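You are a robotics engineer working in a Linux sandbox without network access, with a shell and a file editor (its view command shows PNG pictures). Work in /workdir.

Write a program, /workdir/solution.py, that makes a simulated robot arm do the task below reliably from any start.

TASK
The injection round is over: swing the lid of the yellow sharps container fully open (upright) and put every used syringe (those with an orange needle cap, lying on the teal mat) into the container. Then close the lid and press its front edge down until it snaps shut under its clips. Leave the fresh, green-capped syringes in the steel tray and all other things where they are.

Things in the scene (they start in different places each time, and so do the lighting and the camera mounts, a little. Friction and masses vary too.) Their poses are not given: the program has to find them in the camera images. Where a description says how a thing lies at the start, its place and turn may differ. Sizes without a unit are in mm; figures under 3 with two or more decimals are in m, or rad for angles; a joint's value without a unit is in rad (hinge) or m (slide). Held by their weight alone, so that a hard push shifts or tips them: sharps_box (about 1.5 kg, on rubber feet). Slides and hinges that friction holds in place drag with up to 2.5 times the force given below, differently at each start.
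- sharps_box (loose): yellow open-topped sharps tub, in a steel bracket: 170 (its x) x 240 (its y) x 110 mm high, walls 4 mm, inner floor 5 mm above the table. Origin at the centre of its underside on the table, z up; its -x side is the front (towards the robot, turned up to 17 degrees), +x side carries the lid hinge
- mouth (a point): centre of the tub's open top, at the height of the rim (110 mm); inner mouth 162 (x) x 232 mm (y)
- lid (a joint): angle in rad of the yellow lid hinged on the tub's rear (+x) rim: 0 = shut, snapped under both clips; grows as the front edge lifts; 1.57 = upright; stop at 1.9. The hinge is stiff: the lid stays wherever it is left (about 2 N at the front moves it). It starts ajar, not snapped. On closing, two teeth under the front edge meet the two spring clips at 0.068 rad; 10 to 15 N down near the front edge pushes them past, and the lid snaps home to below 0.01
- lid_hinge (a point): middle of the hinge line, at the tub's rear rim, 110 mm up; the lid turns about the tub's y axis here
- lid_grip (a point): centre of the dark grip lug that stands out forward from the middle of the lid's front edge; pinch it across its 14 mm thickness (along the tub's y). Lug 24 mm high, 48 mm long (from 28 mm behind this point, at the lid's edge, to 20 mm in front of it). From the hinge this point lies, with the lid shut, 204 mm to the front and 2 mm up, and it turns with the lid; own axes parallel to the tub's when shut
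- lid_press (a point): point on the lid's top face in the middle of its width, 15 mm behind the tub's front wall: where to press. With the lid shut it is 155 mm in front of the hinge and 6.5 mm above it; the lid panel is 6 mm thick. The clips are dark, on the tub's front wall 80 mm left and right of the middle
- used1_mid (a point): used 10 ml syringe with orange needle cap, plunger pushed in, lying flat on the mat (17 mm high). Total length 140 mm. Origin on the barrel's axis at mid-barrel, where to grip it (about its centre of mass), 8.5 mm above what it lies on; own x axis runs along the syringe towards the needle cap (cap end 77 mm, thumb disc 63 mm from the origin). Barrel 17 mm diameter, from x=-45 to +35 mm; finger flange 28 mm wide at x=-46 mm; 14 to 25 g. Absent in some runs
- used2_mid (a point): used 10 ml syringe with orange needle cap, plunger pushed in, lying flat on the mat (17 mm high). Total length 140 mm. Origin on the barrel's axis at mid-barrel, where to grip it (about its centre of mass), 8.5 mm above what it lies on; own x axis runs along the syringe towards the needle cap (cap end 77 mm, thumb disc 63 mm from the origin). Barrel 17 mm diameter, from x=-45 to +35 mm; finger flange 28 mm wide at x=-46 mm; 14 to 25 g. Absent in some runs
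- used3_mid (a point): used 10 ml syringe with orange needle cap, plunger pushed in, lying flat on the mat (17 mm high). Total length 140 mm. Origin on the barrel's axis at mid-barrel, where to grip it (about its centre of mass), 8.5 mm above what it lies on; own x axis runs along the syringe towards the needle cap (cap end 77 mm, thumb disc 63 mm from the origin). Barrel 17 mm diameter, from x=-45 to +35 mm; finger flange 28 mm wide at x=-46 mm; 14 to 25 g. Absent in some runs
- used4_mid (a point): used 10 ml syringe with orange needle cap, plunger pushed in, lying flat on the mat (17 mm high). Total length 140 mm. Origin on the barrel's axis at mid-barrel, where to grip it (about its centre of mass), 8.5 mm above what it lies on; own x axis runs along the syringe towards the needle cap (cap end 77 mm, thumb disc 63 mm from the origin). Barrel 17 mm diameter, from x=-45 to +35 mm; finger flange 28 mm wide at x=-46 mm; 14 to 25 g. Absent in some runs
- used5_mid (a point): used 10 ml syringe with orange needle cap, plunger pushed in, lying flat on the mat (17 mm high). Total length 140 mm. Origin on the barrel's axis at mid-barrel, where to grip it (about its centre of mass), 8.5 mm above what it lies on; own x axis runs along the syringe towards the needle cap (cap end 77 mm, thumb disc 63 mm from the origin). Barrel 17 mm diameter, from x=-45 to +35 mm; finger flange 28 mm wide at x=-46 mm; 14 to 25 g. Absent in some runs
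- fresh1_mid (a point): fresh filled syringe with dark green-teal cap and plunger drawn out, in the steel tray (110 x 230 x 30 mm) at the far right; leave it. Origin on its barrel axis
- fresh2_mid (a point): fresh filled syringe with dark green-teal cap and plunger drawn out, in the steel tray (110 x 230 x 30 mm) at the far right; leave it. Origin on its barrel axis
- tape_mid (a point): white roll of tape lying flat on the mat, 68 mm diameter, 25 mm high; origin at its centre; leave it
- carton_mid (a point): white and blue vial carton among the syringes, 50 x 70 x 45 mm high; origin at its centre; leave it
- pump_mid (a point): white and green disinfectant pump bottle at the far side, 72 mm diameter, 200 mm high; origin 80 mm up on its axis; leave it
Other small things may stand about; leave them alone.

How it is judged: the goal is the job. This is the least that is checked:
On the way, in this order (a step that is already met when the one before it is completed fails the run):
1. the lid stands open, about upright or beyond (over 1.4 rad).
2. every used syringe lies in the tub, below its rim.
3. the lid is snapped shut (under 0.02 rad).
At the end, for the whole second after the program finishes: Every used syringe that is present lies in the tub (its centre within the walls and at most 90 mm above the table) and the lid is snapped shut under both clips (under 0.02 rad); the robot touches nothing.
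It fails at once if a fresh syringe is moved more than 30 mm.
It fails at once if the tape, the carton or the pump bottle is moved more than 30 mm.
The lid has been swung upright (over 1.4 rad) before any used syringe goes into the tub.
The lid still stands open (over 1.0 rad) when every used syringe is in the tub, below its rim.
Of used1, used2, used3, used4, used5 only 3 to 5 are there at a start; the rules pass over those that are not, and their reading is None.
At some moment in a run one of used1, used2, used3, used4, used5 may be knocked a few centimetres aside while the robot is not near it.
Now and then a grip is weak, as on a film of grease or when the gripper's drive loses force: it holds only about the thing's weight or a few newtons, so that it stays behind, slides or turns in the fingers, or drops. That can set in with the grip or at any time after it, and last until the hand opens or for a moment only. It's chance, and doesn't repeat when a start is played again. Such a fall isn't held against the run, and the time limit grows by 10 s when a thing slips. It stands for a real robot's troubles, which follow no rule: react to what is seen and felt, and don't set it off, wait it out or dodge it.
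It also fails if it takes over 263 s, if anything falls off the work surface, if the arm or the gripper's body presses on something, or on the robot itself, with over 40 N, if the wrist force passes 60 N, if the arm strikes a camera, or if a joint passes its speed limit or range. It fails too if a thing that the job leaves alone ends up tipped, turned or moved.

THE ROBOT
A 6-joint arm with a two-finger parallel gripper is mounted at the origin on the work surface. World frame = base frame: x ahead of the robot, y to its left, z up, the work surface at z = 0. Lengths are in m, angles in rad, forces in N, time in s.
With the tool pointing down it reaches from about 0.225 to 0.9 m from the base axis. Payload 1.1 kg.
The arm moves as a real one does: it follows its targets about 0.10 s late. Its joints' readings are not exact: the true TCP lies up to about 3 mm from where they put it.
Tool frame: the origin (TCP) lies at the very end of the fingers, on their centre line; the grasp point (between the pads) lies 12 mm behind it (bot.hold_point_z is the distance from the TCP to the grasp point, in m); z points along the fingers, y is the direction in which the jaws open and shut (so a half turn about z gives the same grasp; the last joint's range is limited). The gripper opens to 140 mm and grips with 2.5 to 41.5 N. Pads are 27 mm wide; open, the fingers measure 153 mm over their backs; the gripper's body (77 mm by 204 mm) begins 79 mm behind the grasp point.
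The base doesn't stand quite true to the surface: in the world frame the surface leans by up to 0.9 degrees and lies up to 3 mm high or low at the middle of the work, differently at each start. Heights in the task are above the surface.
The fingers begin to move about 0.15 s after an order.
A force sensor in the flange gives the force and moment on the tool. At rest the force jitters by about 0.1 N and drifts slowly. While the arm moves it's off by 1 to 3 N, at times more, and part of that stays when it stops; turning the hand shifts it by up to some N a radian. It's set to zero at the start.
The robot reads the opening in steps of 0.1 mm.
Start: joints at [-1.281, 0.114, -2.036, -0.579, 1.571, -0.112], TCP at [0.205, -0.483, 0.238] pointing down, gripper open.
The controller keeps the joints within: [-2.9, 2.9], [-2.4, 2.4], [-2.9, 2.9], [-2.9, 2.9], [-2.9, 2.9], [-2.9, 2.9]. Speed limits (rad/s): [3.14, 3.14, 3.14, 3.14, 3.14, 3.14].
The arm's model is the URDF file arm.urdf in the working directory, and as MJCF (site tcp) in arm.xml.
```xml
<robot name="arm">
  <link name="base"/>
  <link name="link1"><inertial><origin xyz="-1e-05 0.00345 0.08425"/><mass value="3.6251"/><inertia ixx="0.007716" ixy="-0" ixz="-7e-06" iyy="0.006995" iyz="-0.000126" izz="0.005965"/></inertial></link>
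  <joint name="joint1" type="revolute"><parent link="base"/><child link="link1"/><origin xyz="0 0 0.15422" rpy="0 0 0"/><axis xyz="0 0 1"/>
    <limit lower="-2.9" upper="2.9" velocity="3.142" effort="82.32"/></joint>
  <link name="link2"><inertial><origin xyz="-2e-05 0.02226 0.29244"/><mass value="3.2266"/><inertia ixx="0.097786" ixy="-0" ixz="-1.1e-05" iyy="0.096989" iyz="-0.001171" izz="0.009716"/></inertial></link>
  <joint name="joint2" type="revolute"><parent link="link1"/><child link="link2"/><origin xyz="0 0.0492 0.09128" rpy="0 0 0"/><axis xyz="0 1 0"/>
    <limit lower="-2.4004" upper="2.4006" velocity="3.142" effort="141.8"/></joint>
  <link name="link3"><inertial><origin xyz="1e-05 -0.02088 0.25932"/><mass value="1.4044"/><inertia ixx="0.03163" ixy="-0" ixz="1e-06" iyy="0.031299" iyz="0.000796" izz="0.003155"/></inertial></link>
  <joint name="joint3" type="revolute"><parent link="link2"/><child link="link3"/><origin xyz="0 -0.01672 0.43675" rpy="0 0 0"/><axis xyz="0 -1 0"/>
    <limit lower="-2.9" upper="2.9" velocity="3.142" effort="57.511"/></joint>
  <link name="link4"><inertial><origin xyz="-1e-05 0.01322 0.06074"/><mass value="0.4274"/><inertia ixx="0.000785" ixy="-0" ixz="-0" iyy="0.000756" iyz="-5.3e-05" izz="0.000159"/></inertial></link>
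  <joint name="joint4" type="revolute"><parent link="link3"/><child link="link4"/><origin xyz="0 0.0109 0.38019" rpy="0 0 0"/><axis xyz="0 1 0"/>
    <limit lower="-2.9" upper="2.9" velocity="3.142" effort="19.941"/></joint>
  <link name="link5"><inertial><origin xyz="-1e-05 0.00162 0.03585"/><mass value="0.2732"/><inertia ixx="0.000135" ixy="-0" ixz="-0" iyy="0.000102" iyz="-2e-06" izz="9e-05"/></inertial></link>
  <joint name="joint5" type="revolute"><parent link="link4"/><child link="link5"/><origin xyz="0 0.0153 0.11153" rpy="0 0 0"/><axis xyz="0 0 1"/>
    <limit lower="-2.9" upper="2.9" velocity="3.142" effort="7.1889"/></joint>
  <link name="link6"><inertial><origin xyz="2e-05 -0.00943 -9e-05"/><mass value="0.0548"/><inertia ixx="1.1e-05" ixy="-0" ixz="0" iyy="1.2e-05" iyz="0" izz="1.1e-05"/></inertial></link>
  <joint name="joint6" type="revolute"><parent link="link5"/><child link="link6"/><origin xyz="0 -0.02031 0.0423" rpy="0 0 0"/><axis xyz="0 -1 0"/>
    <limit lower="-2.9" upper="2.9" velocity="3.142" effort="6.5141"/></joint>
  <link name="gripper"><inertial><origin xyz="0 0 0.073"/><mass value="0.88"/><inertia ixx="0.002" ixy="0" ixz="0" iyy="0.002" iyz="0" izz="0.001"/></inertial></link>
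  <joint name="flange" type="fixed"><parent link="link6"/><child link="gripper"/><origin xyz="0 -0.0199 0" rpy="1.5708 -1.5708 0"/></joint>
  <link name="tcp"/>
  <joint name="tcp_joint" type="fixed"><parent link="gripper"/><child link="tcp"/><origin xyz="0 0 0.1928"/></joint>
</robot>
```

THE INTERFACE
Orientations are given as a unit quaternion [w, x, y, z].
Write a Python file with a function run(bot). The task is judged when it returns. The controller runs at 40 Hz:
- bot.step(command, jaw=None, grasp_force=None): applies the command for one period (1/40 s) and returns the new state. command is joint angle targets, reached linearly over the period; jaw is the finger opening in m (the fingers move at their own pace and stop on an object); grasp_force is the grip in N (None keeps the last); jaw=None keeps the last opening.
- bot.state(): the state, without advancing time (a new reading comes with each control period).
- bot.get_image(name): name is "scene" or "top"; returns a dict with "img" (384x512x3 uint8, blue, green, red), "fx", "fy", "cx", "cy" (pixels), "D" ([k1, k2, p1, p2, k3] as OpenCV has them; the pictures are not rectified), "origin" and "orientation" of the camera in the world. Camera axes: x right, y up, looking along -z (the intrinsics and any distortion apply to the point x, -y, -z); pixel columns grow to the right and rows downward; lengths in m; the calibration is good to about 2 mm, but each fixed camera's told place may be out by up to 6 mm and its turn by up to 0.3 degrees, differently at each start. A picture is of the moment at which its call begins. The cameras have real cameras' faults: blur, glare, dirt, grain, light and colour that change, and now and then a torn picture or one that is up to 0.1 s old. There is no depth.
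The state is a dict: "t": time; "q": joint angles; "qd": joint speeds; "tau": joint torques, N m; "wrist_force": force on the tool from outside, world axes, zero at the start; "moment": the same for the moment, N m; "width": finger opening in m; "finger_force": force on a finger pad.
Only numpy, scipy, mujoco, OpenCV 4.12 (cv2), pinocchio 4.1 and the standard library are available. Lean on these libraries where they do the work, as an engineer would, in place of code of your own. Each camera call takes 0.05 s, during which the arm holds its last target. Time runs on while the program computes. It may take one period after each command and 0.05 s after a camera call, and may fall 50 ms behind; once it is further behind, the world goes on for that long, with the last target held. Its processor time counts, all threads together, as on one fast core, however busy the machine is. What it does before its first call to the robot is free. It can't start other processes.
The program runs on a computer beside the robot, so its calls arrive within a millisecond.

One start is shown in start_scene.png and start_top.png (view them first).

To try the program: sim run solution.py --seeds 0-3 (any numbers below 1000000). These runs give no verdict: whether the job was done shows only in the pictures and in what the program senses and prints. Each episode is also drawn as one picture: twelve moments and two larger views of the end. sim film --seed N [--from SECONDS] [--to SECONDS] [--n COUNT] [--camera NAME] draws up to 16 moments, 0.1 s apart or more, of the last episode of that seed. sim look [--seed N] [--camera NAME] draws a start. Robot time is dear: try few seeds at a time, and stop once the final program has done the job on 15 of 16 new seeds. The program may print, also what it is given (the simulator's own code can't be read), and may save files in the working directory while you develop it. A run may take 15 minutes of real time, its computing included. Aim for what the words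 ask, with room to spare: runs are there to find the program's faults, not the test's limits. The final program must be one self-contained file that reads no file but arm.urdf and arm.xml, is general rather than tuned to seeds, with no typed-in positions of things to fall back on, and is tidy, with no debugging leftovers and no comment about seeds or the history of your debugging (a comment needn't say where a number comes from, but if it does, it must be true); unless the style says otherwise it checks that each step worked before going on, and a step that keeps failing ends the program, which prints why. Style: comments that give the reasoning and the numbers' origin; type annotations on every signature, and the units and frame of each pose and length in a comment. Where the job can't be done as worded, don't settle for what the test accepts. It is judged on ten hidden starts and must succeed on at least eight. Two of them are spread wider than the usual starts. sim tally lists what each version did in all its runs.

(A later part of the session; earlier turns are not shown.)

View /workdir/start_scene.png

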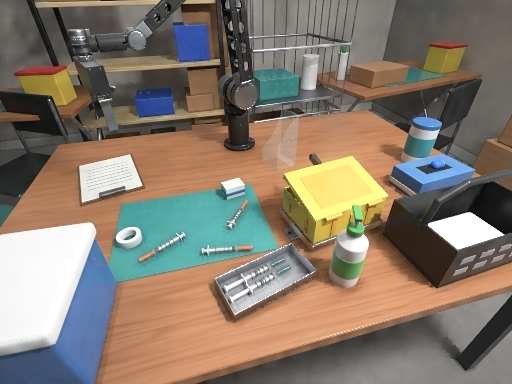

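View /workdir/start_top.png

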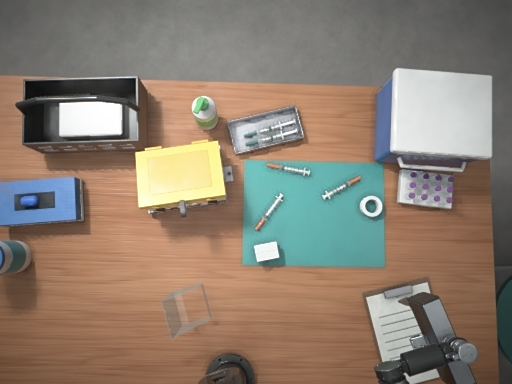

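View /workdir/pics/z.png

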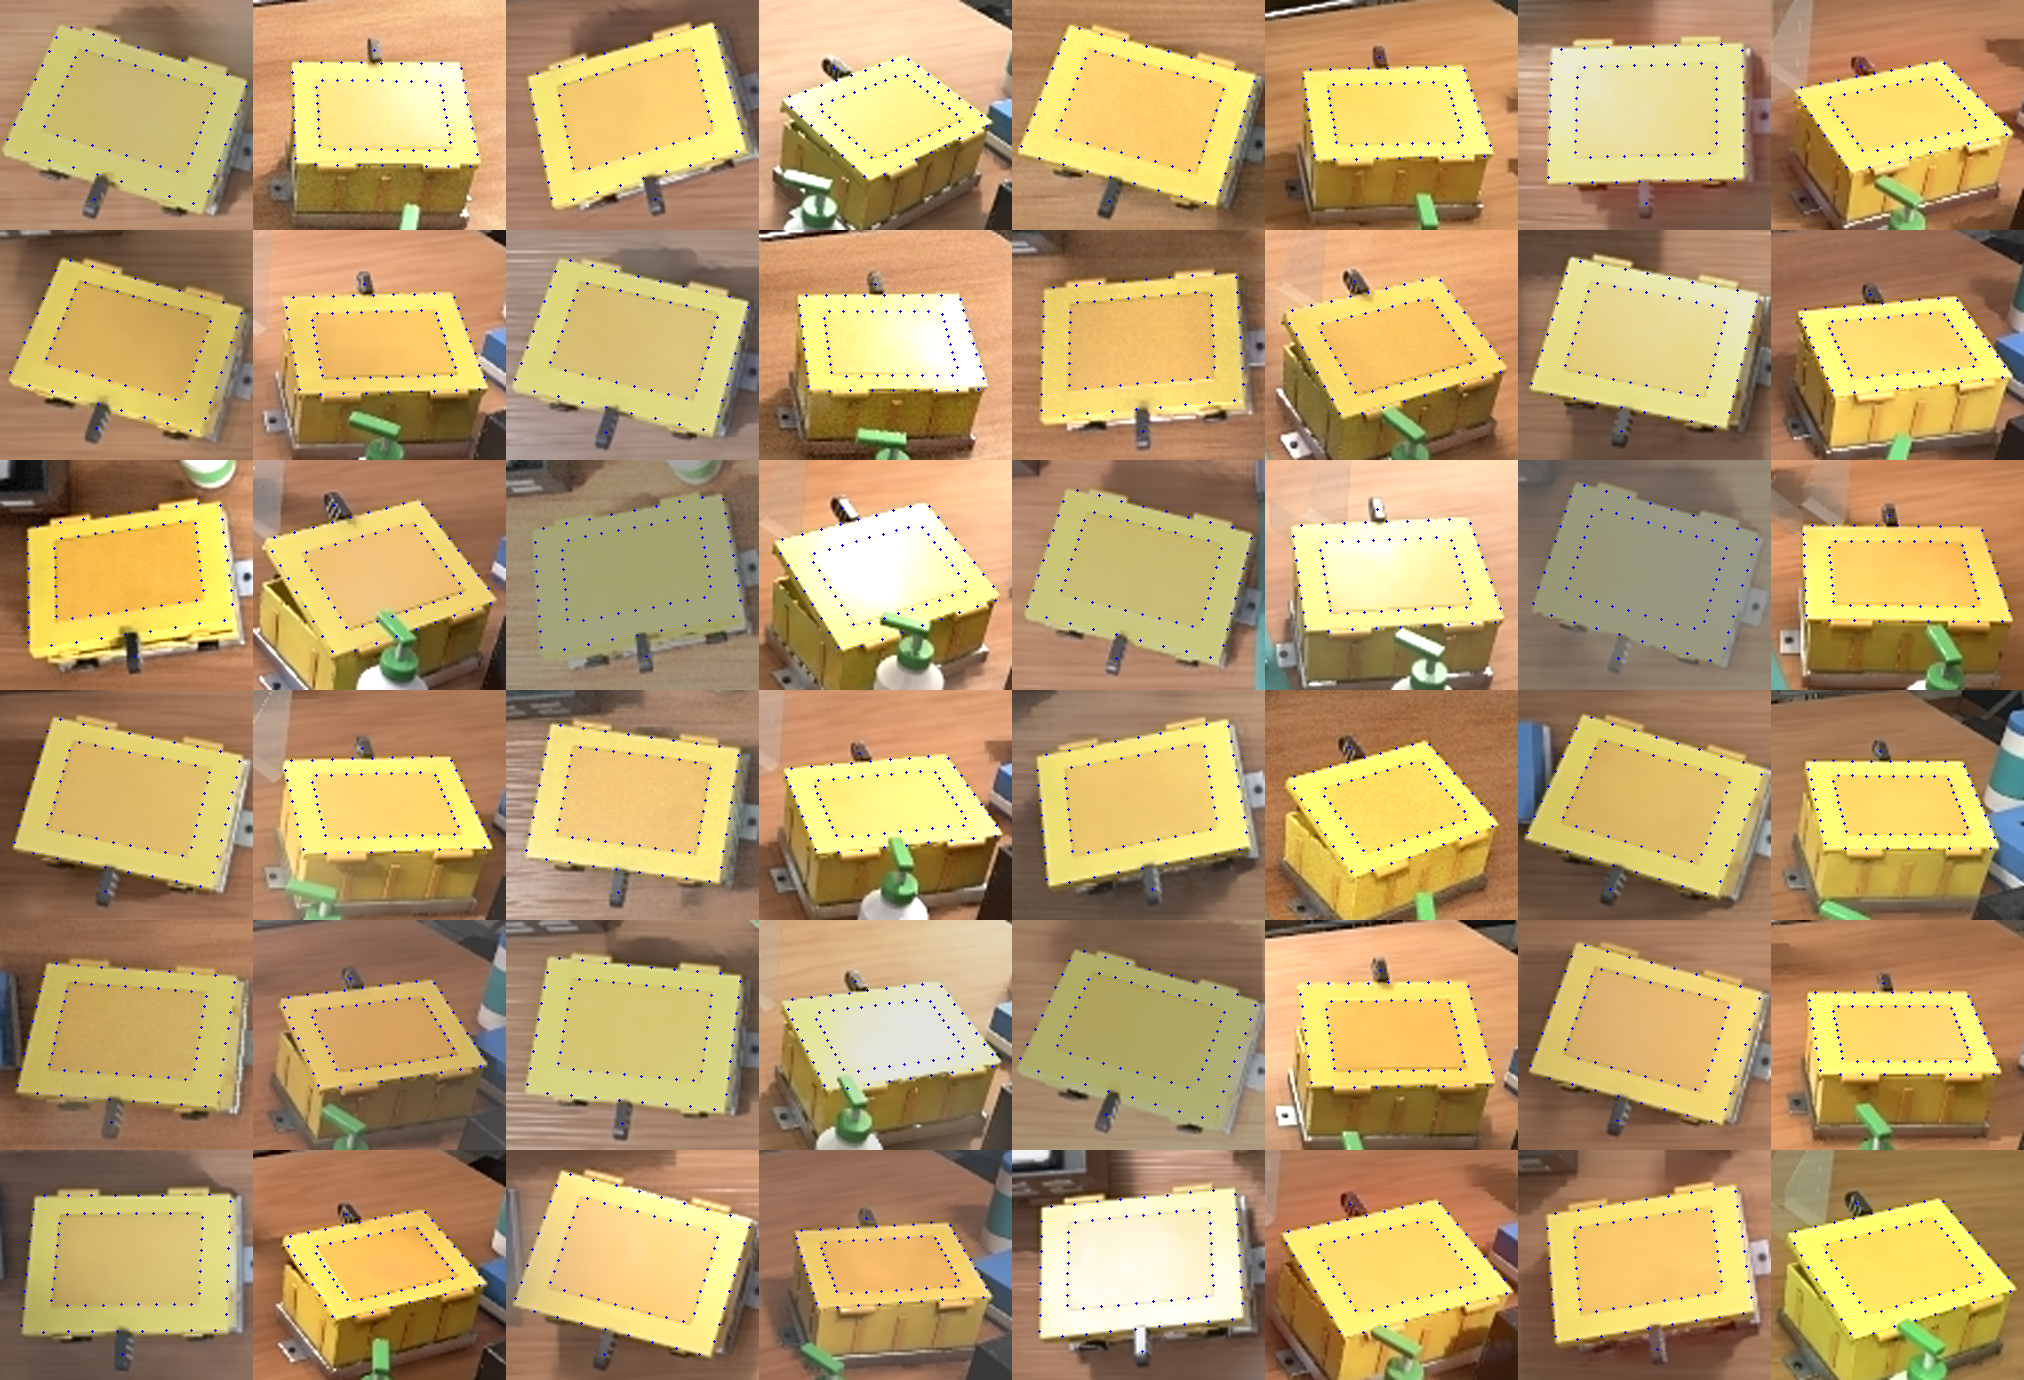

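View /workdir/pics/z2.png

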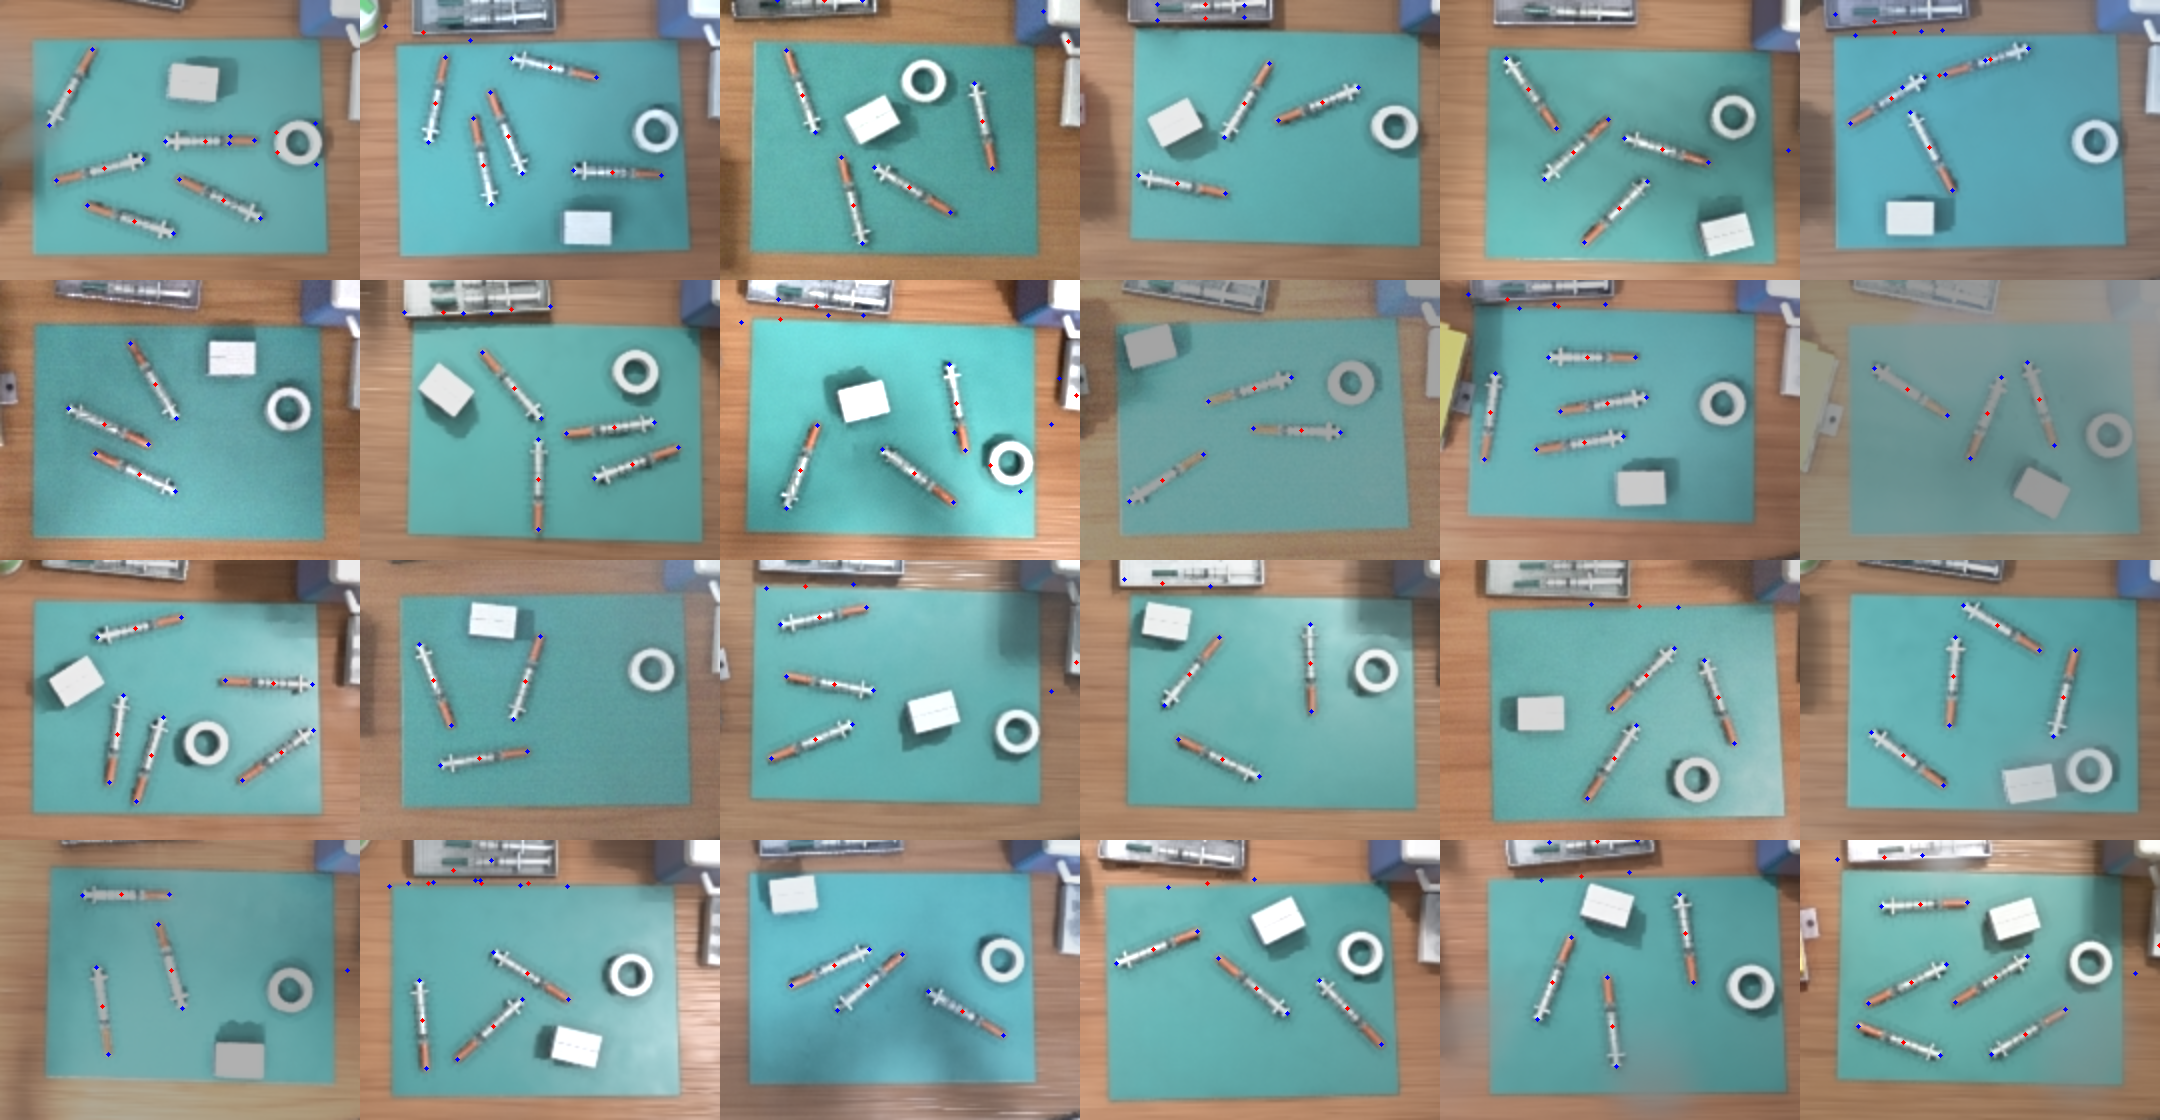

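```bash
cd /workdir; python3 - <<'E'
s=open('dev/vis.py').read()
s=s[:s.index('    def search(self')]
s=s.replace("from scipy.optimize","from scipy.interpolate import CubicSpline\nfrom scipy.optimize")
a=s.index('def find_tub');b=s.index('# ---------------------------------------------------------------- finding the mat')
s=s[:a]+'''def find_tub(top: View, scene: View, z: float) -> tuple[Tub, Array]:
    """The tub, lid ajar, standing at height z (m); and the shift (m, world) that aligns the scene camera.

    The top camera gives place and turn. The scene camera, free to shift by the two cameras' joint error,
    gives the lid's angle from its shape."""
    blue, green, red = hues(top.plan(RIM_HEIGHT + 0.02))
    yellow = np.maximum(np.minimum(red, green) - blue - np.abs(red - green), 0)  # about 0 on wood, mat and white
    lid_sized = cv2.blur(yellow, tuple((2 * TUB_HALF[::-1] / CELL).astype(int).tolist()))
    guess = np.r_[PLAN.reshape(-1, 2)[np.argmax(lid_sized)], 0.0]

    slopes = colour_slopes(top, 1.2)
    reach = np.array([0.04, 0.04, 0.6])
    rough = maximise(lambda p: edge_support(slopes, top.project(Tub(*p, 0.2, z).lid_to_world(LID_EDGES))),
                     guess - reach, guess + reach)

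    top_slopes, scene_slopes = colour_slopes(top, 0.7), colour_slopes(scene, 0.7)
    sideways = scene.axes[:, :2].T

    def support(p: Array) -> Array:
        edges = Tub(*p[:4], z).lid_to_world(LID_EDGES)
        shift = np.stack(p[4:], -1) @ sideways
        return edge_support(top_slopes, top.project(edges)) + edge_support(scene_slopes, scene.project(edges - shift))

    reach = np.array([0.012, 0.012, 0.04])
    best = maximise(support, np.r_[rough - reach, 0.03, -0.018, -0.018], np.r_[rough + reach, 0.7, 0.018, 0.018])
    return Tub(*best[:4], z), best[4:] @ sideways


def track_tub(top: View, scene: View, last: Tub) -> Tub:
    """The tub as it is now, near its last place, with the lid at any angle."""
    top_slopes, scene_slopes = colour_slopes(top, 0.7), colour_slopes(scene, 0.7)

    def support(p: Array) -> Array:
        tub = Tub(*p, last.z)
        lid, rim = tub.lid_to_world(LID_EDGES), tub.to_world(RIM_EDGES)
        # From above one sees the lid's top face until it is about half open, and the rim from then on.
        from_top = np.where(tub.lid[:, 0] < 1.0, edge_support(top_slopes, top.project(lid)),
                            edge_support(top_slopes, top.project(rim)))
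        return 0.5 * from_top + edge_support(scene_slopes, scene.project(lid))

    # Two searches, as a small push leaves the answer in a narrow peak that a wide search can miss.
    place = np.array([last.x, last.y, last.yaw])
    fits = np.array([maximise(support, np.r_[place - reach, 0.0], np.r_[place + reach, 1.9])
                     for reach in (np.array([0.003, 0.003, 0.015]), np.array([0.025, 0.025, 0.15]))])
    return Tub(*fits[np.argmax(support(fits.T[..., None]))], last.z)


'''+s[b:]
s=s.replace('''    Poses are rows of (x, y, heading): m and rad, world."""
''','''    Poses are rows of (x, y, heading): m and rad, world."""

    # Least contrast, as a share of the local brightness. On the mat both barrel and cap measured 0.2 to 0.7,
    # the low figures under glare; a cap on the orange-brown wood stands out much less.
    MIN_BARREL = 0.10
    MIN_CAP = 0.04
''')
s+='''    def search(self, where: Array, accept: Callable[[Array], bool]) -> list[Syringe]:
        """The syringes whose middles lie in the PLAN mask `where` and whose poses pass `accept`."""
        # Only the crests of thin white things are tried, in steps of 5 degrees.
        white = self.top.sample(self.white, at_height(PLAN, BARREL / 2))
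        thin = cv2.morphologyEx(cv2.GaussianBlur(white, (0, 0), 1.0), cv2.MORPH_TOPHAT, np.ones((9, 9)))
        crest = (thin >= cv2.dilate(thin, np.ones((1, 5)))) | (thin >= cv2.dilate(thin, np.ones((5, 1))))
        cells = crest & where & (thin > 0.8 * self.MIN_BARREL)
        middles = PLAN[cells][np.argsort(-thin[cells])[:4000]]
        if not len(middles):
            return []
        batches = [at_height(middles, heading) for heading in np.radians(np.arange(0, 360, 5))]
        barrel, cap = np.concatenate([self.contrasts(batch) for batch in batches], 1)
        likely = (barrel > self.MIN_BARREL) & (cap > self.MIN_CAP)
        poses = np.concatenate(batches)[likely][np.argsort(-(barrel * cap)[likely])]

        found: list[Syringe] = []
        while len(poses):
            pose = self.refine(poses[0])
            (barrel,), (cap,) = self.contrasts(pose[None])
            syringe = Syringe(pose[:2], pose[2])
            # A cap belongs to one syringe only; a neighbour's barrel in line with it must not count again.
            own_cap = all(np.linalg.norm(syringe.cap() - other.cap()) > 0.015 for other in found)
            offsets = np.abs(turn(poses[1:, :2] - poses[0, :2], -poses[0, 2]))
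            good = barrel > self.MIN_BARREL and cap > self.MIN_CAP and own_cap and accept(pose)
            if good:
                found.append(syringe)
            poses = poses[1:][(offsets[:, 0] > (CAP_END if good else 0.01)) | (offsets[:, 1] > 0.010)]
        return found


# ---------------------------------------------------------------- the hand

# A hand pose is (x, y, z, heading, lean_x, lean_y): the TCP in m, world; the direction of the tool's x axis
# with the fingers pointing down; and a rotation vector, world, that then leans the hand (rad).
# The heading is not wrapped, so interpolating between poses keeps the last joint within its range.

def hand_pose(tcp: Array, heading: float, lean: Array | tuple[float, float] = (0.0, 0.0)) -> Array:
    """A hand pose from its parts (m and rad, world)."""
    return np.r_[tcp, heading, lean]


def tool_axes(pose: Array) -> Array:
    """The tool's axes as columns, world."""
    return pin.exp3(np.r_[pose[4:], 0.0]) @ pin.exp3(np.r_[0.0, 0.0, pose[3]]) * [1, -1, -1]


def backed_to(pose: Array, z: float) -> Array:
    """The pose slid along its fingers until the TCP is at height z (m)."""
    fingers = tool_axes(pose)[:, 2]
    return pose + np.r_[fingers * (z - pose[2]) / fingers[2], 0, 0, 0]


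def find_fingers(top: View, pose: Array) -> Array | None:
    """Where the shut fingers appear against the mat, less where the arm says they are (xy, m, world).

    None if they can't be made out."""
    cell, half, reach = 0.001, 30, 18  # m, cells, cells; reach covers 6 mm + 0.3 degrees + the arm's 3 mm
    span = np.arange(-half - reach, half + reach + 1) * cell
    points = at_height(grid(span, span).reshape(len(span), -1, 2) + pose[:2], pose[2])
    _, green, red = hues(top.image)
    not_teal = top.sample(red - green, points)

    corners = grid([-PAD_HALF, PAD_HALF], [-FINGER_THICKNESS, FINGER_THICKNESS], [-0.07, 0.0])
    rays = corners @ tool_axes(pose).T + pose[:3] - top.origin
    seen = top.origin + rays * (pose[2] - top.origin[2]) / rays[:, 2:]
    drawing = np.zeros((2 * half + 1, 2 * half + 1), np.float32)
    hull = cv2.convexHull(np.round(((seen[:, :2] - pose[:2]) / cell + half)[:, ::-1]).astype(np.int32))
    drawing = cv2.GaussianBlur(cv2.fillConvexPoly(drawing, hull, 1.0), (0, 0), 2.0)
    _, match, _, (column, row) = cv2.minMaxLoc(cv2.matchTemplate(not_teal, drawing, cv2.TM_CCOEFF_NORMED))
    return (np.array([row, column]) - reach) * cell if match > 0.7 else None


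# ---------------------------------------------------------------- choosing a grasp

def tub_points(tub: Tub) -> Array:
    """Points on the tub's walls, its bracket (measured in the pictures) and its lid, m, world."""
    walls = box_points((*-TUB_HALF, 0.01), (*TUB_HALF, RIM_HEIGHT), 0.012)
    walls = walls[np.any(np.abs(walls[:, :2]) > TUB_HALF - 0.001, 1)]
    bracket = walls[walls[:, 2] < 0.025] * [1.06, 1.045, 1.0]
    lid = box_points((LID_OUTLINE[1], -LID_OUTLINE[2], -0.008), (0.0, LID_OUTLINE[2], LID_TOP), 0.015)
    return np.r_[tub.to_world(np.r_[walls, bracket]), tub.lid_to_world(lid)]


def clutter_points(top: View, scene: View, mat: Array, tub: Tub, syringes: list[Syringe]) -> tuple[Array, Array]:
    """Points (m, world) on whatever is neither bare surface, tub nor syringe: low things, and tall things."""
    def wood(view: View) -> Array:
        blue, _, red = hues(view.image)
        return (red - blue > 0.12).astype(np.float32)

    top_wood, scene_wood = wood(top), wood(scene)

    # Low things are taken to be as high as the carton. Drawn at half that height, their outline errs on the large side.
    cells = at_height(PLAN, 0.02)
    _, green, red = hues(top.image)
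    teal = top.sample(green - red, cells)
    bare = (teal > 0.3 * np.median(teal[on_mat(mat, PLAN)])) & on_mat(mat, PLAN, 0.01)
    bare |= (top.sample(top_wood, cells) > 0.5) | tub.covers(PLAN, 0.012)
    for syringe in syringes:
        local = turn(PLAN - syringe.xy, -syringe.heading)
        bare |= (np.abs(local[..., 0]) < CAP_END) & (np.abs(local[..., 1]) < 0.016)
    things = PLAN[::2, ::2][opened(~bare, 4)[::2, ::2]]
    low = np.r_[at_height(things, 0.02), at_height(things, 0.045)]

    # A point in the air is free if either camera sees wood or mat behind it. What remains may be a tall thing.
    tall = []
    coarse = PLAN[::6, ::6]
    for z in np.arange(0.07, 0.23, 0.03):
        points = at_height(coarse, z)
        free = np.zeros(coarse.shape[:2], bool)
        for view, layer in ((top, top_wood), (scene, scene_wood)):
            behind = view.origin + (points - view.origin) * view.origin[2] / (view.origin[2] - z)
            free |= (view.sample(layer, points) > 0.5) | on_mat(mat, behind[..., :2], 0.01)
        tall.append(points[opened(~free, 2)])
    return low, np.concatenate(tall)


def clearance(points: Array, centre_x: float, half_x: float, half_y: float, end_z: float) -> float:
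    """Least distance (m, negative inside) from points to a part of the hand, all in the tool frame.

    The part is a box that ends at end_z and runs back without end, so it covers the way in as well."""
    if not len(points):
        return np.inf
    beyond = np.c_[np.abs(points[:, 0] - centre_x) - half_x, np.abs(points[:, 1]) - half_y, points[:, 2] - end_z]
    return float(np.min(np.linalg.norm(np.maximum(beyond, 0), axis=1) + np.minimum(beyond.max(1), 0)))


@dataclass(frozen=True)
class Grasp:
    """A way to take a syringe. The pose has the fingertips on the surface; lower cost is better."""
    syringe: Syringe
    pose: Array       # hand pose, world
    opening: float    # m
    roll: float       # lean about the syringe's axis, rad
    pitch: float      # lean about the jaws' axis, rad
    overhang: float   # m along the tool's x, from the fingers to the middle of the syringe's length
    cost: float


def choose_grasp(syringe: Syringe, solid: Array, doubtful: Array) -> Grasp:
    """The plainest grasp that keeps the hand clear of known and of suspected obstacle points (m, world).

    Straight down at mid-barrel is best. Sliding along the barrel or narrowing the jaws avoids low neighbours;
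    leaning lifts the wide body clear of the tub's wall. Lacking room, the least cramped grasp is taken."""
    def cramp(room: float, wanted: float) -> float:
        return (max(0.0, wanted - room) / 0.004) ** 2

    def awkwardness(option: tuple[float, float, float]) -> float:
        slide, roll, pitch = option
        return (slide / 0.015) ** 2 + (roll / 0.25) ** 2 + (pitch / 0.25) ** 2

    solid, doubtful = (p[np.linalg.norm(p[:, :2] - syringe.xy, axis=1) < 0.2] for p in (solid, doubtful))
    along, across = turn(np.eye(2), syringe.heading)
    options = itertools.product((0.0, -0.01, 0.01, -0.02, 0.02), np.radians([0, -8, 8, -15, 15, -21, 21, -27, 27]),
                                np.radians([0, -12, 12, -24, 24]))
    best = None
    for slide, roll, pitch in sorted(options, key=awkwardness):
        base_cost = awkwardness((slide, roll, pitch))
        if best and base_cost >= best.cost:
            break
        for sense in (1, -1):
            # Joint 6 is the arm's bearing less the heading.
            bearing = np.arctan2(syringe.xy[1], syringe.xy[0])
            joint6 = (bearing - syringe.heading - (sense < 0) * np.pi + np.pi) % (2 * np.pi) - np.pi
            if abs(joint6) > 2.4:
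                continue
            pose = hand_pose(np.r_[syringe.xy + slide * along, BARREL / 2], bearing - joint6,
                             roll * along + pitch * across)
            pose = backed_to(pose, 0.0)
            known, suspected = ((p - pose[:3]) @ tool_axes(pose) for p in (solid, doubtful))
            cost = base_cost + 0.05 * abs(joint6)
            for points, trust in ((known, 1.0), (suspected, 0.15)):
                # The body's 77 mm lie mostly on the tool's -x side, where it has a bracket (seen in the pictures).
                body = clearance(points, -0.012, 0.044, 0.102, -FINGER_LENGTH)
                wrist = clearance(points, 0.0, 0.05, 0.05, -0.19)
                cost += trust * cramp(min(body, wrist), 0.016)
            near = known[np.abs(known[:, :2]).max(1) < 0.06]
            for opening in (0.044, 0.036, 0.029, 0.024):
                fingers = clearance(near, 0.0, PAD_HALF, opening / 2 + FINGER_THICKNESS, 0.0)
                total = cost + cramp(fingers, 0.012) + 0.7 * cramp((opening - BARREL) / 2, 0.012)
                if best is None or total < best.cost:
                    overhang = sense * ((THUMB_END + CAP_END) / 2 - slide)
                    best = Grasp(syringe, pose, opening, roll, pitch, overhang, total)
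    return best


# ---------------------------------------------------------------- the arm

PERIOD = 1 / 40
UP = np.array([0.0, 0.0, 1.0])


def smooth_steps(duration: float) -> Array:
    """Share of a minimum-jerk move that is done after each control period."""
    t = np.linspace(0, 1, int(np.ceil(duration / PERIOD)) + 1)[1:]
    return t ** 3 * (10 - 15 * t + 6 * t ** 2)


class Arm:
    """Straight and guarded moves between hand poses."""

    JOINT_RANGE = np.array([2.9, 2.4, 2.9, 2.9, 2.9, 2.9]) - 0.03  # rad
    JOINT_SPEED = 2.2     # rad/s, 70% of the limit
    BUMP_FORCE = 15.0     # N; well over the sensor's error in motion, well under the 40 N allowed

    def __init__(self, bot: Any) -> None:
        self.model = pin.buildModelFromUrdf("arm.urdf")
        self.data = self.model.createData()
        self.frame = self.model.getFrameId("tcp")
        self.bot = bot
        self.state = bot.state()
        self.q = np.array(self.state["q"])
        self.pose = hand_pose(self.tcp(), self.q[0] - self.q[5])  # last commanded; the hand starts pointing down

    def placement(self, q: Array) -> pin.SE3:
        """The tool frame in the world for joint angles q (rad)."""
        pin.framesForwardKinematics(self.model, self.data, q)
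        return self.data.oMf[self.frame]

    def tcp(self) -> Array:
        """The TCP as the joints read now, m, world."""
        return self.placement(np.array(self.state["q"])).translation.copy()

    def solve(self, pose: Array, q: Array) -> Array:
        """Joint angles (rad) near q for a hand pose, by damped least squares."""
        axes = tool_axes(pose)
        for _ in range(40):
            now = self.placement(q)
            error = np.r_[pose[:3] - now.translation, pin.log3(axes @ now.rotation.T)]
            if np.linalg.norm(error) < 1e-5 and np.all(np.abs(q) < self.JOINT_RANGE):
                return q
            jacobian = pin.computeFrameJacobian(self.model, self.data, q, self.frame, pin.LOCAL_WORLD_ALIGNED)
            q = q + jacobian.T @ np.linalg.solve(jacobian @ jacobian.T + 1e-5 * np.eye(6), error)
        raise StepFailed(f"the arm can't reach {np.round(pose, 3)}")

    def command(self, pose: Array) -> None:
        """Aim at a hand pose, close to the last one, for one period."""
        self.q, self.pose = self.solve(pose, self.q), pose
        self.state = self.bot.step(self.q)

    def wait(self, duration: float) -> Array:
        """Hold still (s); returns the mean wrist force over the last 0.1 s, N, world."""
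        forces = []
        for _ in range(round(duration / PERIOD)):
            self.state = self.bot.step(self.q)
            forces.append(self.state["wrist_force"])
        return np.mean(forces[-4:], 0)

    def order_jaws(self, opening: float, force: float = 10.0) -> None:
        """Start the fingers towards an opening (m) with a grip force (N)."""
        self.state = self.bot.step(self.q, jaw=opening, grasp_force=force)

    def set_jaws(self, opening: float, force: float = 10.0) -> float:
        """Move the fingers until they stop; returns the opening reached, m."""
        self.order_jaws(opening, force)
        self.wait(0.3)
        for _ in range(20):
            before = self.state["width"]
            self.wait(0.1)
            if abs(self.state["width"] - before) < 0.0003:
                break
        return self.state["width"]

    def move(self, goal: Array, speed: float = 0.3, stop: Callable[[], bool] | None = None) -> None:
        """Go straight to a hand pose at a mean speed (m/s); brakes early once stop() is true.

        After a bump the hand returns to where the move began, and the step fails."""
        start, knots = self.pose, np.linspace(0, 1, 21)
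        joints = [self.q]
        for share in knots[1:]:
            joints.append(self.solve(start + share * (goal - start), joints[-1]))
        path = CubicSpline(knots, joints)
        # A minimum-jerk move peaks at 1.875 times its mean speed, and at 5.77 length / time^2 of acceleration.
        length = np.linalg.norm(goal[:3] - start[:3])
        duration = max(0.2, length / speed, np.sqrt(5.77 * length / 2.0),
                       1.875 * np.abs(path(knots, 1)).max() / self.JOINT_SPEED)
        rest, reached = self.wait(PERIOD), 0.0
        for share in smooth_steps(duration):
            self.q, self.pose = path(share), start + share * (goal - start)
            self.state = self.bot.step(self.q)
            if np.linalg.norm(self.state["wrist_force"] - rest) > self.BUMP_FORCE:
                where = self.tcp()
                for back in smooth_steps(duration):
                    self.q, self.pose = path(share * (1 - back)), start + share * (1 - back) * (goal - start)
                    self.state = self.bot.step(self.q)
                raise StepFailed(f"the hand bumped into something near {np.round(where, 3)}")
            if stop and stop():
                return
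            reached = share

    def feel(self, direction: Array, distance: float, speed: float, force: float) -> Array | None:
        """Creep along a unit direction (world; m, m/s) until pushed back by force (N).

        Returns the TCP at contact (m, world), or None if nothing was met."""
        rest, start = self.wait(0.3), self.pose
        for travelled in np.arange(speed * PERIOD, distance, speed * PERIOD):
            self.command(start + np.r_[travelled * direction, 0, 0, 0])
            if (rest - self.state["wrist_force"]) @ direction > force:
                # The target runs ahead of the lagging arm; pulling it back keeps the force from growing.
                contact = self.tcp()
                self.command(start + np.r_[((contact - start[:3]) @ direction) * direction, 0, 0, 0])
                return contact
        return None

    def rise(self, z: float) -> None:
        """Back out along the fingers to height z (m), if the TCP is below it."""
        if self.pose[2] < z - 0.001:
            self.move(backed_to(self.pose, z))


# ---------------------------------------------------------------- the job

# TCP height for travel, m: the hand's body then clears the upright lid (0.286) and the fingers the pump
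# bottle (0.200), and a syringe that has swivelled to hang from the fingers clears the rim.
TRAVEL_HEIGHT = 0.215
# TCP height (m) from which the lug is approached: over the upright lug's tip at 0.334.
LUG_CLEAR_HEIGHT = 0.36
# Drawn in near the base, where the arm hides neither mat nor tub from the cameras.
LOOK_POSE = hand_pose(np.array([0.26, -0.13, 0.27]), 0.0)

LID_OPEN = 1.68       # rad: a little past upright gives the hand room, and is short of the stop at 1.9
LID_OPEN_MIN = 1.57
LID_AJAR = 0.13       # rad: just before the teeth meet the clips at 0.068
LID_AJAR_MAX = 0.30   # rad: from here the pressing fingers can take it the rest of the way
TOUCH_FORCE = 4.0     # N: over the 1 to 3 N by which the sensor is off in motion
TRIES = 4


class Job:
    """The task's steps, each checked by camera or by touch."""

    def __init__(self, bot: Any) -> None:
        self.bot = bot
        self.arm = Arm(bot)
        self.offsets = {"top": np.zeros(3), "scene": np.zeros(3)}  # corrections to the cameras' places, m, world
        self.top, self.scene = self.photograph("top"), self.photograph("scene")
        self.mat = find_mat(self.top)
        self.tub: Tub
        self.at_start: SyringeFinder

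    def report(self, text: str) -> None:
        """Print a line of progress."""
        print(f"{self.bot.state()['t']:6.1f} s  {text}")

    def photograph(self, camera: str) -> View:
        """A merged picture from one camera, with its corrected place."""
        return View.from_shots([self.bot.get_image(camera) for _ in range(6)], self.offsets[camera])

    def look(self) -> None:
        """Move out of the way, take new pictures and bring the tub's pose up to date."""
        self.arm.rise(TRAVEL_HEIGHT)
        self.arm.move(LOOK_POSE)
        self.arm.wait(0.2)
        self.top, self.scene = self.photograph("top"), self.photograph("scene")
        self.tub = track_tub(self.top, self.scene, self.tub)

    # ---- survey

    def calibrate_top_camera(self) -> None:
        """Show the fingers to the top camera over a bare part of the mat, and take out the camera's error."""
        height = 0.11  # m: low, so that the correction holds at the surface, yet well over the carton
        _, green, red = hues(self.top.plan(0.0))
        teal = green - red
        room = cv2.distanceTransform((teal > 0.6 * np.median(teal[on_mat(self.mat, PLAN)])).astype(np.uint8),
                                     cv2.DIST_L2, 3)
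        # Only about the mat's middle is the hand sure to be clear of the tall things round it.
        room[np.any(np.abs(PLAN - self.mat.mean(0) - [0.03, 0.0]) > 0.085, -1)] = 0
        self.arm.order_jaws(0.0)
        for _ in range(TRIES):
            spot = PLAN.reshape(-1, 2)[np.argmax(room)]
            tcp = np.r_[spot, 0.0] + (self.top.origin - np.r_[spot, 0.0]) * height / self.top.origin[2]
            # Leaning 45 degrees brings the fingers out from under the hand's body.
            pose = hand_pose(tcp, 0.0, (0.0, -np.pi / 4))
            self.arm.move(np.r_[pose[:2], TRAVEL_HEIGHT, pose[3:]])
            self.arm.move(pose)
            self.arm.wait(0.4)
            error = find_fingers(self.photograph("top"), np.r_[self.arm.tcp(), pose[3:]])
            self.arm.move(np.r_[pose[:2], TRAVEL_HEIGHT + 0.03, pose[3:]])
            if error is not None:
                self.offsets["top"] = np.r_[-error, 0.0]
                self.top = replace(self.top, origin=self.top.origin + self.offsets["top"])
                self.mat = self.mat - error
                self.report(f"top camera corrected by {np.round(-1000 * error)} mm")
                return
            room[np.linalg.norm(PLAN - spot, axis=-1) < 0.04] = 0
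        raise StepFailed("the top camera can't make out the fingers")

    def touch_lid(self, distance: float, force: float, gap: float) -> float:
        """Push down on the lid with shut fingers, `distance` (m) from the hinge, up to force (N).

        Starts gap (m) above the lid; returns how far (m) the fingertips ended above a shut lid's top face."""
        tub = self.tub
        # On a sloping lid the fingers' front corner lands first.
        corner = tub.lid_to_world(np.array([-distance - PAD_HALF, 0.0, LID_TOP]))
        pose = hand_pose(corner + np.r_[turn(np.array([PAD_HALF, 0.0]), tub.yaw), gap], tub.yaw)
        shut = tub.z + RIM_HEIGHT + LID_TOP
        if np.linalg.norm(self.arm.pose[:2] - pose[:2]) > 0.02:
            self.arm.order_jaws(0.0)
            self.arm.move(backed_to(pose, 0.25))
        self.arm.move(pose)
        contact = self.arm.feel(-UP, pose[2] - shut + 0.015, 0.012, force)
        if contact is None:
            raise StepFailed("the fingers did not meet the lid where it was seen")
        self.arm.move(pose)
        return contact[2] - shut

    def survey(self) -> None:
        """Calibrate the cameras against the arm and locate the tub, its height by touch."""
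        self.calibrate_top_camera()
        self.at_start = SyringeFinder(self.top)
        self.tub, _ = find_tub(self.top, self.scene, 0.0)
        # So near the hinge a light touch has too little leverage to move the lid.
        distance = 0.025
        expected = self.tub.lid_to_world(np.array([-distance - PAD_HALF, 0.0, LID_TOP]))[2] - RIM_HEIGHT - LID_TOP
        z = self.touch_lid(distance, TOUCH_FORCE, 0.018) - expected
        self.tub, self.offsets["scene"] = find_tub(self.top, self.scene, z)
        self.report(f"tub at {np.round([self.tub.x, self.tub.y, z], 3)} m, turned {self.tub.yaw:.2f} rad, "
                    f"lid at {self.tub.lid:.2f} rad")

    # ---- lid

    def lug_pose(self, angle: float) -> Array:
        """The hand pose, pointing down, that pinches the lug with the lid at an angle (rad)."""
        lug = replace(self.tub, lid=angle).lid_to_world(LUG)
        return hand_pose(lug - self.bot.hold_point_z * UP, self.tub.yaw)

    def swing_lid(self, goal: float) -> None:
        """Pinch the lug and carry it round the hinge to the goal (rad); lets go early if the lug is lost.

        The jaws' axis is parallel to the hinge, so the hand keeps pointing down while the lug pivots between
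        the pads. The hand yields across the arc, so that an error in the hinge's place doesn't drag the tub."""
        arm, tub = self.arm, self.tub
        start = self.lug_pose(tub.lid)
        over = max(start[2] + 0.06, 0.25)
        arm.rise(min(over, 0.27))
        arm.order_jaws(0.06)
        arm.move(backed_to(np.r_[start[:2] - turn(np.array([0.05, 0.0]), tub.yaw), start[2:]], over))
        arm.move(backed_to(start, start[2] + 0.05))
        arm.move(start, 0.08)
        rest = arm.wait(0.3)
        sideways = np.r_[turn(np.array([0.0, 1.0]), tub.yaw), 0.0]
        hinge, give = tub.to_world(HINGE), np.zeros(3)

        def follow(angle: float) -> None:
            nonlocal give
            outward = replace(tub, lid=angle).lid_to_world(LUG) - hinge
            for axis in (sideways, outward / np.linalg.norm(outward)):
                push = (arm.state["wrist_force"] - rest) @ axis
                # 2 mm/s per N beyond the sensor's error: slow enough to be stable with the arm's 0.1 s lag.
                give = give + axis * np.clip(push - np.clip(push, -1.5, 1.5), -8, 8) * 0.002 * PERIOD
            arm.command(self.lug_pose(angle) + np.r_[give, 0, 0, 0])

        def holding() -> bool:
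            return abs(arm.state["width"] - LUG_THICKNESS) < 0.004

        for force, duration in ((5.0, 1.0), (20.0, 0.4)):  # gently first, while the hand centres itself
            arm.order_jaws(0.0, force)
            for _ in range(round(duration / PERIOD)):
                follow(tub.lid)
        for share in smooth_steps(1.0 + 2.5 * abs(goal - tub.lid)):
            angle = tub.lid + share * (goal - tub.lid)
            if not holding() or np.linalg.norm(arm.state["wrist_force"] - rest) > 25.0:
                self.report(f"lost the lug, or met resistance, at {angle:.2f} rad")
                break
            follow(angle)
        arm.wait(0.2)
        arm.set_jaws(0.05)
        arm.rise(arm.pose[2] + 0.05)

    def bring_lid_to(self, goal: float, low: float, high: float) -> None:
        """Swing the lid towards the goal until the cameras show it between low and high (rad)."""
        for _ in range(TRIES):
            self.swing_lid(goal)
            self.look()
            self.report(f"lid seen at {self.tub.lid:.2f} rad")
            if low <= self.tub.lid <= high:
                return
        raise StepFailed(f"the lid stays at {self.tub.lid:.2f} rad instead of going to {goal:.2f}")

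    def snap_lid(self) -> None:
        """Press the lid's front edge past the clips, and check by a light touch that it stays down."""
        distance = -PRESS_POINT[0]
        # The clips take up to 15 N and the hinge up to 5 N; a harder push is tried if that was not enough.
        for force in (26.0, 32.0, 36.0):
            self.touch_lid(distance, force, 0.012)
            self.tub = replace(self.tub, lid=0.068)
            proud = self.touch_lid(distance, TOUCH_FORCE, 0.006)
            self.report(f"pressed with {force:.0f} N; the front edge stands {1000 * proud:.1f} mm above shut")
            # Resting on the clips it would stand 10.5 mm proud; the surface's lean accounts for up to 2 mm.
            if proud < 0.005:
                self.arm.rise(TRAVEL_HEIGHT)
                return
        raise StepFailed("the lid won't snap shut")

    # ---- syringes

    def syringes_outside(self) -> list[Syringe]:
        """The used syringes outside the tub in the last picture."""
        finder = SyringeFinder(self.top)

        def accept(pose: Array) -> bool:
            # Well inside the mat a clear cap is proof. Anywhere else it must also be new since the start,
            # which rules out the fresh syringes, the tray's edge and gleams on the wood.
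            (barrel,), (cap,) = finder.contrasts(pose[None])
            if on_mat(self.mat, pose[:2], -0.008) and cap > 0.12:
                return True
            nearby = pose + at_height(turn(grid([0.0], [-0.003, 0.0, 0.003]), pose[2]), 0.0)
            return barrel > 0.13 and self.at_start.contrasts(nearby)[0].max() < 0.35 * barrel

        # A dropped syringe lands on the way between the mat and the tub, or rolls a little further.
        where = (on_mat(self.mat, PLAN, 0.10) | self.tub.covers(PLAN, 0.10)) & ~self.tub.covers(PLAN, 0.004)
        return finder.search(where, accept)

    def best_grasp(self, syringes: list[Syringe], misses: list[Array]) -> Grasp:
        """The easiest grasp on any syringe; places where grasps have missed (xy, m, world) wait till last."""
        low, tall = clutter_points(self.top, self.scene, self.mat, self.tub, syringes)
        fixed = np.r_[low, tub_points(self.tub)]
        grasps = []
        for syringe in syringes:
            solid = np.concatenate([fixed] + [other.points() for other in syringes if other is not syringe])
            grasps.append(choose_grasp(syringe, solid, tall))
        return min(grasps, key=lambda g: (sum(np.linalg.norm(g.syringe.xy - xy) < 0.02 for xy in misses), g.cost))

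    def holding_syringe(self) -> bool:
        """Whether the jaws stand at the barrel's thickness, give or take the pads' squeeze and a skew grip."""
        return BARREL - 0.004 < self.arm.state["width"] < BARREL + 0.004

    def pick(self, grasp: Grasp) -> None:
        """Take the syringe, finding the surface by touch, as the barrel leaves no room for a height error."""
        arm = self.arm
        down = tool_axes(grasp.pose)[:, 2]
        # A leaning hand touches with one corner, this far below its TCP (m).
        dip = (grasp.opening / 2 + FINGER_THICKNESS) * abs(np.sin(grasp.roll)) + PAD_HALF * abs(np.sin(grasp.pitch))
        arm.order_jaws(grasp.opening)
        arm.move(backed_to(grasp.pose, TRAVEL_HEIGHT))
        arm.move(backed_to(grasp.pose, dip + 0.06), 0.2)
        if arm.feel(down, 0.036, 0.04, 1.5 * TOUCH_FORCE) is not None:
            raise StepFailed("the fingers met something above the syringe")
        contact = arm.feel(down, 0.04, 0.014, TOUCH_FORCE)
        # The surface lies within 3 mm + 0.9 degrees over 0.3 m of zero, and the arm errs by 3 mm.
        if contact is None or contact[2] - dip > 0.012:
            raise StepFailed("the fingers did not find the surface beside the syringe")
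        arm.move(backed_to(arm.pose, arm.pose[2] + 0.0012))
        if grasp.roll:
            # Closing lifts the lower finger, so the hand can follow it down for a deeper hold.
            narrow = BARREL + 0.005
            arm.set_jaws(narrow)
            arm.move(backed_to(arm.pose, arm.pose[2] - (grasp.opening - narrow) / 2 * abs(np.sin(grasp.roll))))
        width = arm.set_jaws(0.0, 20.0)
        if not self.holding_syringe():
            raise StepFailed(f"the jaws closed to {1000 * width:.1f} mm, not on a barrel")

    def put_in_tub(self, grasp: Grasp, count: int) -> None:
        """Carry the held syringe over the tub's side, lower it in lengthwise and let go; count spreads the pile."""
        arm, tub = self.arm, self.tub
        # The syringe lies along the tub's long side. That turns the hand's 204 mm body towards the lid,
        # so the fingers stay in the front half of the mouth.
        heading = min((tub.yaw - np.pi / 2, tub.yaw + np.pi / 2), key=lambda h: abs(h - arm.pose[3]))
        x, y = (-0.032, -0.050)[count % 2], (0.012, -0.012, 0.0)[count % 3]  # tub frame, m
        centring = -turn(np.array([grasp.overhang, 0.0]), heading)
        beside, over = (hand_pose(np.r_[tub.to_world(np.array([x, side, 0.0]))[:2] + centring, TRAVEL_HEIGHT], heading)
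                        for side in (-TUB_HALF[1] - 0.11, y))
        for goal, speed in ((backed_to(arm.pose, 0.05), 0.08), (backed_to(arm.pose, TRAVEL_HEIGHT), 0.25),
                            (beside, 0.25), (over, 0.25), (backed_to(over, tub.z + 0.115), 0.2)):
            arm.move(goal, speed)
            if not self.holding_syringe():
                raise StepFailed(f"the syringe slipped out before {np.round(arm.tcp(), 3)}")
        # Down to 55 mm, where the body still clears the rim and the clips, unless the pile is met first.
        arm.feel(-UP, 0.06, 0.04, TOUCH_FORCE)
        arm.set_jaws(0.036)

    def tub_contents(self) -> Array:
        """A map of the tub's floor in the last picture: high where something not yellow lies."""
        floor = grid(np.arange(-0.075, 0.075, CELL), np.arange(-0.11, 0.11, CELL), [0.015]).reshape(60, -1, 3)
        return self.top.sample(hues(self.top.image)[0], self.tub.to_world(floor))

    def clear_syringes(self) -> None:
        """Put syringes in the tub, looking afresh before each, until none is left outside."""
        outside, delivered, blank_looks = 0, 0, 0
        misses: list[Array] = []
        syringes = self.syringes_outside()
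        if not syringes:
            raise StepFailed("no used syringe is seen on the mat")
        while syringes or outside:
            outside = max(outside, len(syringes))
            if not syringes:
                blank_looks += 1
                if blank_looks > TRIES:
                    raise StepFailed(f"{outside} used syringe(s) can't be found, so the lid is left open")
                self.look()
                syringes = self.syringes_outside()
                continue
            if len(misses) >= 2 * TRIES:
                raise StepFailed(f"{len(misses)} grasps have failed, with {outside} used syringe(s) still outside")
            if self.tub.lid < LID_OPEN_MIN - 0.04:
                self.bring_lid_to(LID_OPEN, LID_OPEN_MIN, np.inf)

            grasp, before, seen = self.best_grasp(syringes, misses), self.tub_contents(), len(syringes)
            self.report(f"{seen} outside; taking the one at {np.round(grasp.syringe.xy, 3)}, jaws "
                        f"{1000 * grasp.opening:.0f} mm, lean {np.degrees([grasp.roll, grasp.pitch]).round()} degrees")
            try:
                self.pick(grasp)
                self.put_in_tub(grasp, delivered)
                placed = True
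            except StepFailed as failure:
                self.report(str(failure))
                misses.append(grasp.syringe.xy)
                self.arm.set_jaws(grasp.opening)
                placed = False
            self.look()
            syringes = self.syringes_outside()
            # One that slipped may have fallen into the tub: then it is gone from outside and shows inside.
            change = np.abs(self.tub_contents() - before - np.median(self.tub_contents() - before))
            fell_in = len(syringes) < seen and np.sum(change > 0.12) * CELL ** 2 > 3e-4  # m^2, a sixth of a syringe
            if placed or fell_in:
                outside, delivered = outside - 1, delivered + 1
        self.report(f"{delivered} syringes put in the tub, none left outside")


def run(bot: Any) -> None:
    """Do the job, or stop at the step that keeps failing and say why."""
    try:
        job = Job(bot)
        job.survey()
        job.bring_lid_to(LID_OPEN, LID_OPEN_MIN, np.inf)
        job.clear_syringes()
        job.bring_lid_to(LID_AJAR, 0.0, LID_AJAR_MAX)
        job.snap_lid()
        job.report("done: the lid is snapped shut")
    except StepFailed as failure:
        print(f"Stopped: {failure}")
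'''
s=s.replace('''    def points(self) -> Array:
        """Points on its body''','''    def cap(self) -> Array:
        """The middle of its cap (xy, m, world)."""
        return self.xy + turn(np.array([(CAP_START + CAP_END) / 2, 0.0]), self.heading)

    def points(self) -> Array:
        """Points on its body''')
open('solution.py','w').write(s)
E
cat > dev/rec.py <<'E'
import sys,pickle,glob,numpy as np
sys.path.insert(0,'/workdir')
import solution as S
class P:
    def __init__(s,b): s.b=b;s.log=[];s.hold_point_z=b.hold_point_z
    def step(s,q,jaw=None,grasp_force=None):
        r=s.b.step(q,jaw=jaw,grasp_force=grasp_force);s.log.append((np.array(q),r));return r
    def state(s): return s.b.state()
    def get_image(s,n): return s.b.get_image(n)
def run(bot,body=None):
    p=P(bot);views=[]
    ph=S.Job.photograph
    def photo(self,c):
        v=ph(self,c);views.append((c,bot.state()['t'],v.image.astype(np.float16),v.matrix,v.axes,v.origin,dict(vars(self.tub)) if hasattr(self,'tub') else None,self.arm.pose));return v
    S.Job.photograph=photo
    try: (body or S.run)(p)
    finally:
        S.Job.photograph=ph
        k=len(glob.glob('/workdir/data/run*.pkl'));pickle.dump((p.log,views),open(f'/workdir/data/run{k}.pkl','wb'));print('rec',k)
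E
time sim run dev/rec.py --seeds 12
```

```text
seed 12: ran (132.48 s, 7.86 s of it while the program computed)
  peaks (forces smoothed over 0.04 s; joint_speed as a share of its limit): {'wrist_N': 15.4, 'joint_speed': 0.63}
  printed:
       4.2 s  top camera corrected by [ 4. -3.] mm
       9.1 s  tub at [ 0.547  0.215 -0.001] m, turned -0.19 rad, lid at 0.19 rad
      22.2 s  lid seen at 1.71 rad
      22.8 s  5 outside; taking the one at [ 0.442 -0.216], jaws 44 mm, lean [0. 0.] degrees
      28.0 s  the hand bumped into something near [ 0.442 -0.216  0.003]
      31.6 s  5 outside; taking the one at [ 0.475 -0.163], jaws 44 mm, lean [0. 0.] degrees
      36.8 s  the hand bumped into something near [ 0.475 -0.163  0.003]
      40.5 s  5 outside; taking the one at [ 0.447 -0.424], jaws 44 mm, lean [0. 0.] degrees
      46.0 s  the hand bumped into something near [ 0.447 -0.424  0.004]
      50.1 s  5 outside; taking the one at [ 0.645 -0.192], jaws 44 mm, lean [0. 0.] degrees
      67.8 s  4 outside; taking the one at [ 0.634 -0.405], jaws 44 mm, lean [-15.  12.] degrees
      86.8 s  3 outside; taking the one at [ 0.442 -0.216], jaws 44 mm, lean [0. 0.] degrees
      92.0 s  the hand bumped into something near [ 0.442 -0.216  0.003]
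      95.5 s  3 outside; taking the one at [ 0.475 -0.163], jaws 44 mm, lean [0. 0.] degrees
     100.7 s  the hand bumped into something near [ 0.475 -0.163  0.003]
     104.2 s  3 outside; taking the one at [ 0.447 -0.424], jaws 44 mm, lean [0. 0.] degrees
     109.8 s  the hand bumped into something near [ 0.447 -0.424  0.004]
     113.7 s  3 outside; taking the one at [ 0.442 -0.216], jaws 44 mm, lean [0. 0.] degrees
     118.9 s  the hand bumped into something near [ 0.442 -0.216  0.003]
     122.4 s  3 outside; taking the one at [ 0.475 -0.163], jaws 44 mm, lean [0. 0.] degrees
     127.7 s  the hand bumped into something near [ 0.475 -0.163  0.003]
    Stopped: 8 grasps have failed, with 3 used syringe(s) still outside
    rec 0
seed 12 drawn, picture: /workdir/pics/film_26_12.png
1 run

real	2m39.365s
user	0m0.023s
sys	0m0.011s
```

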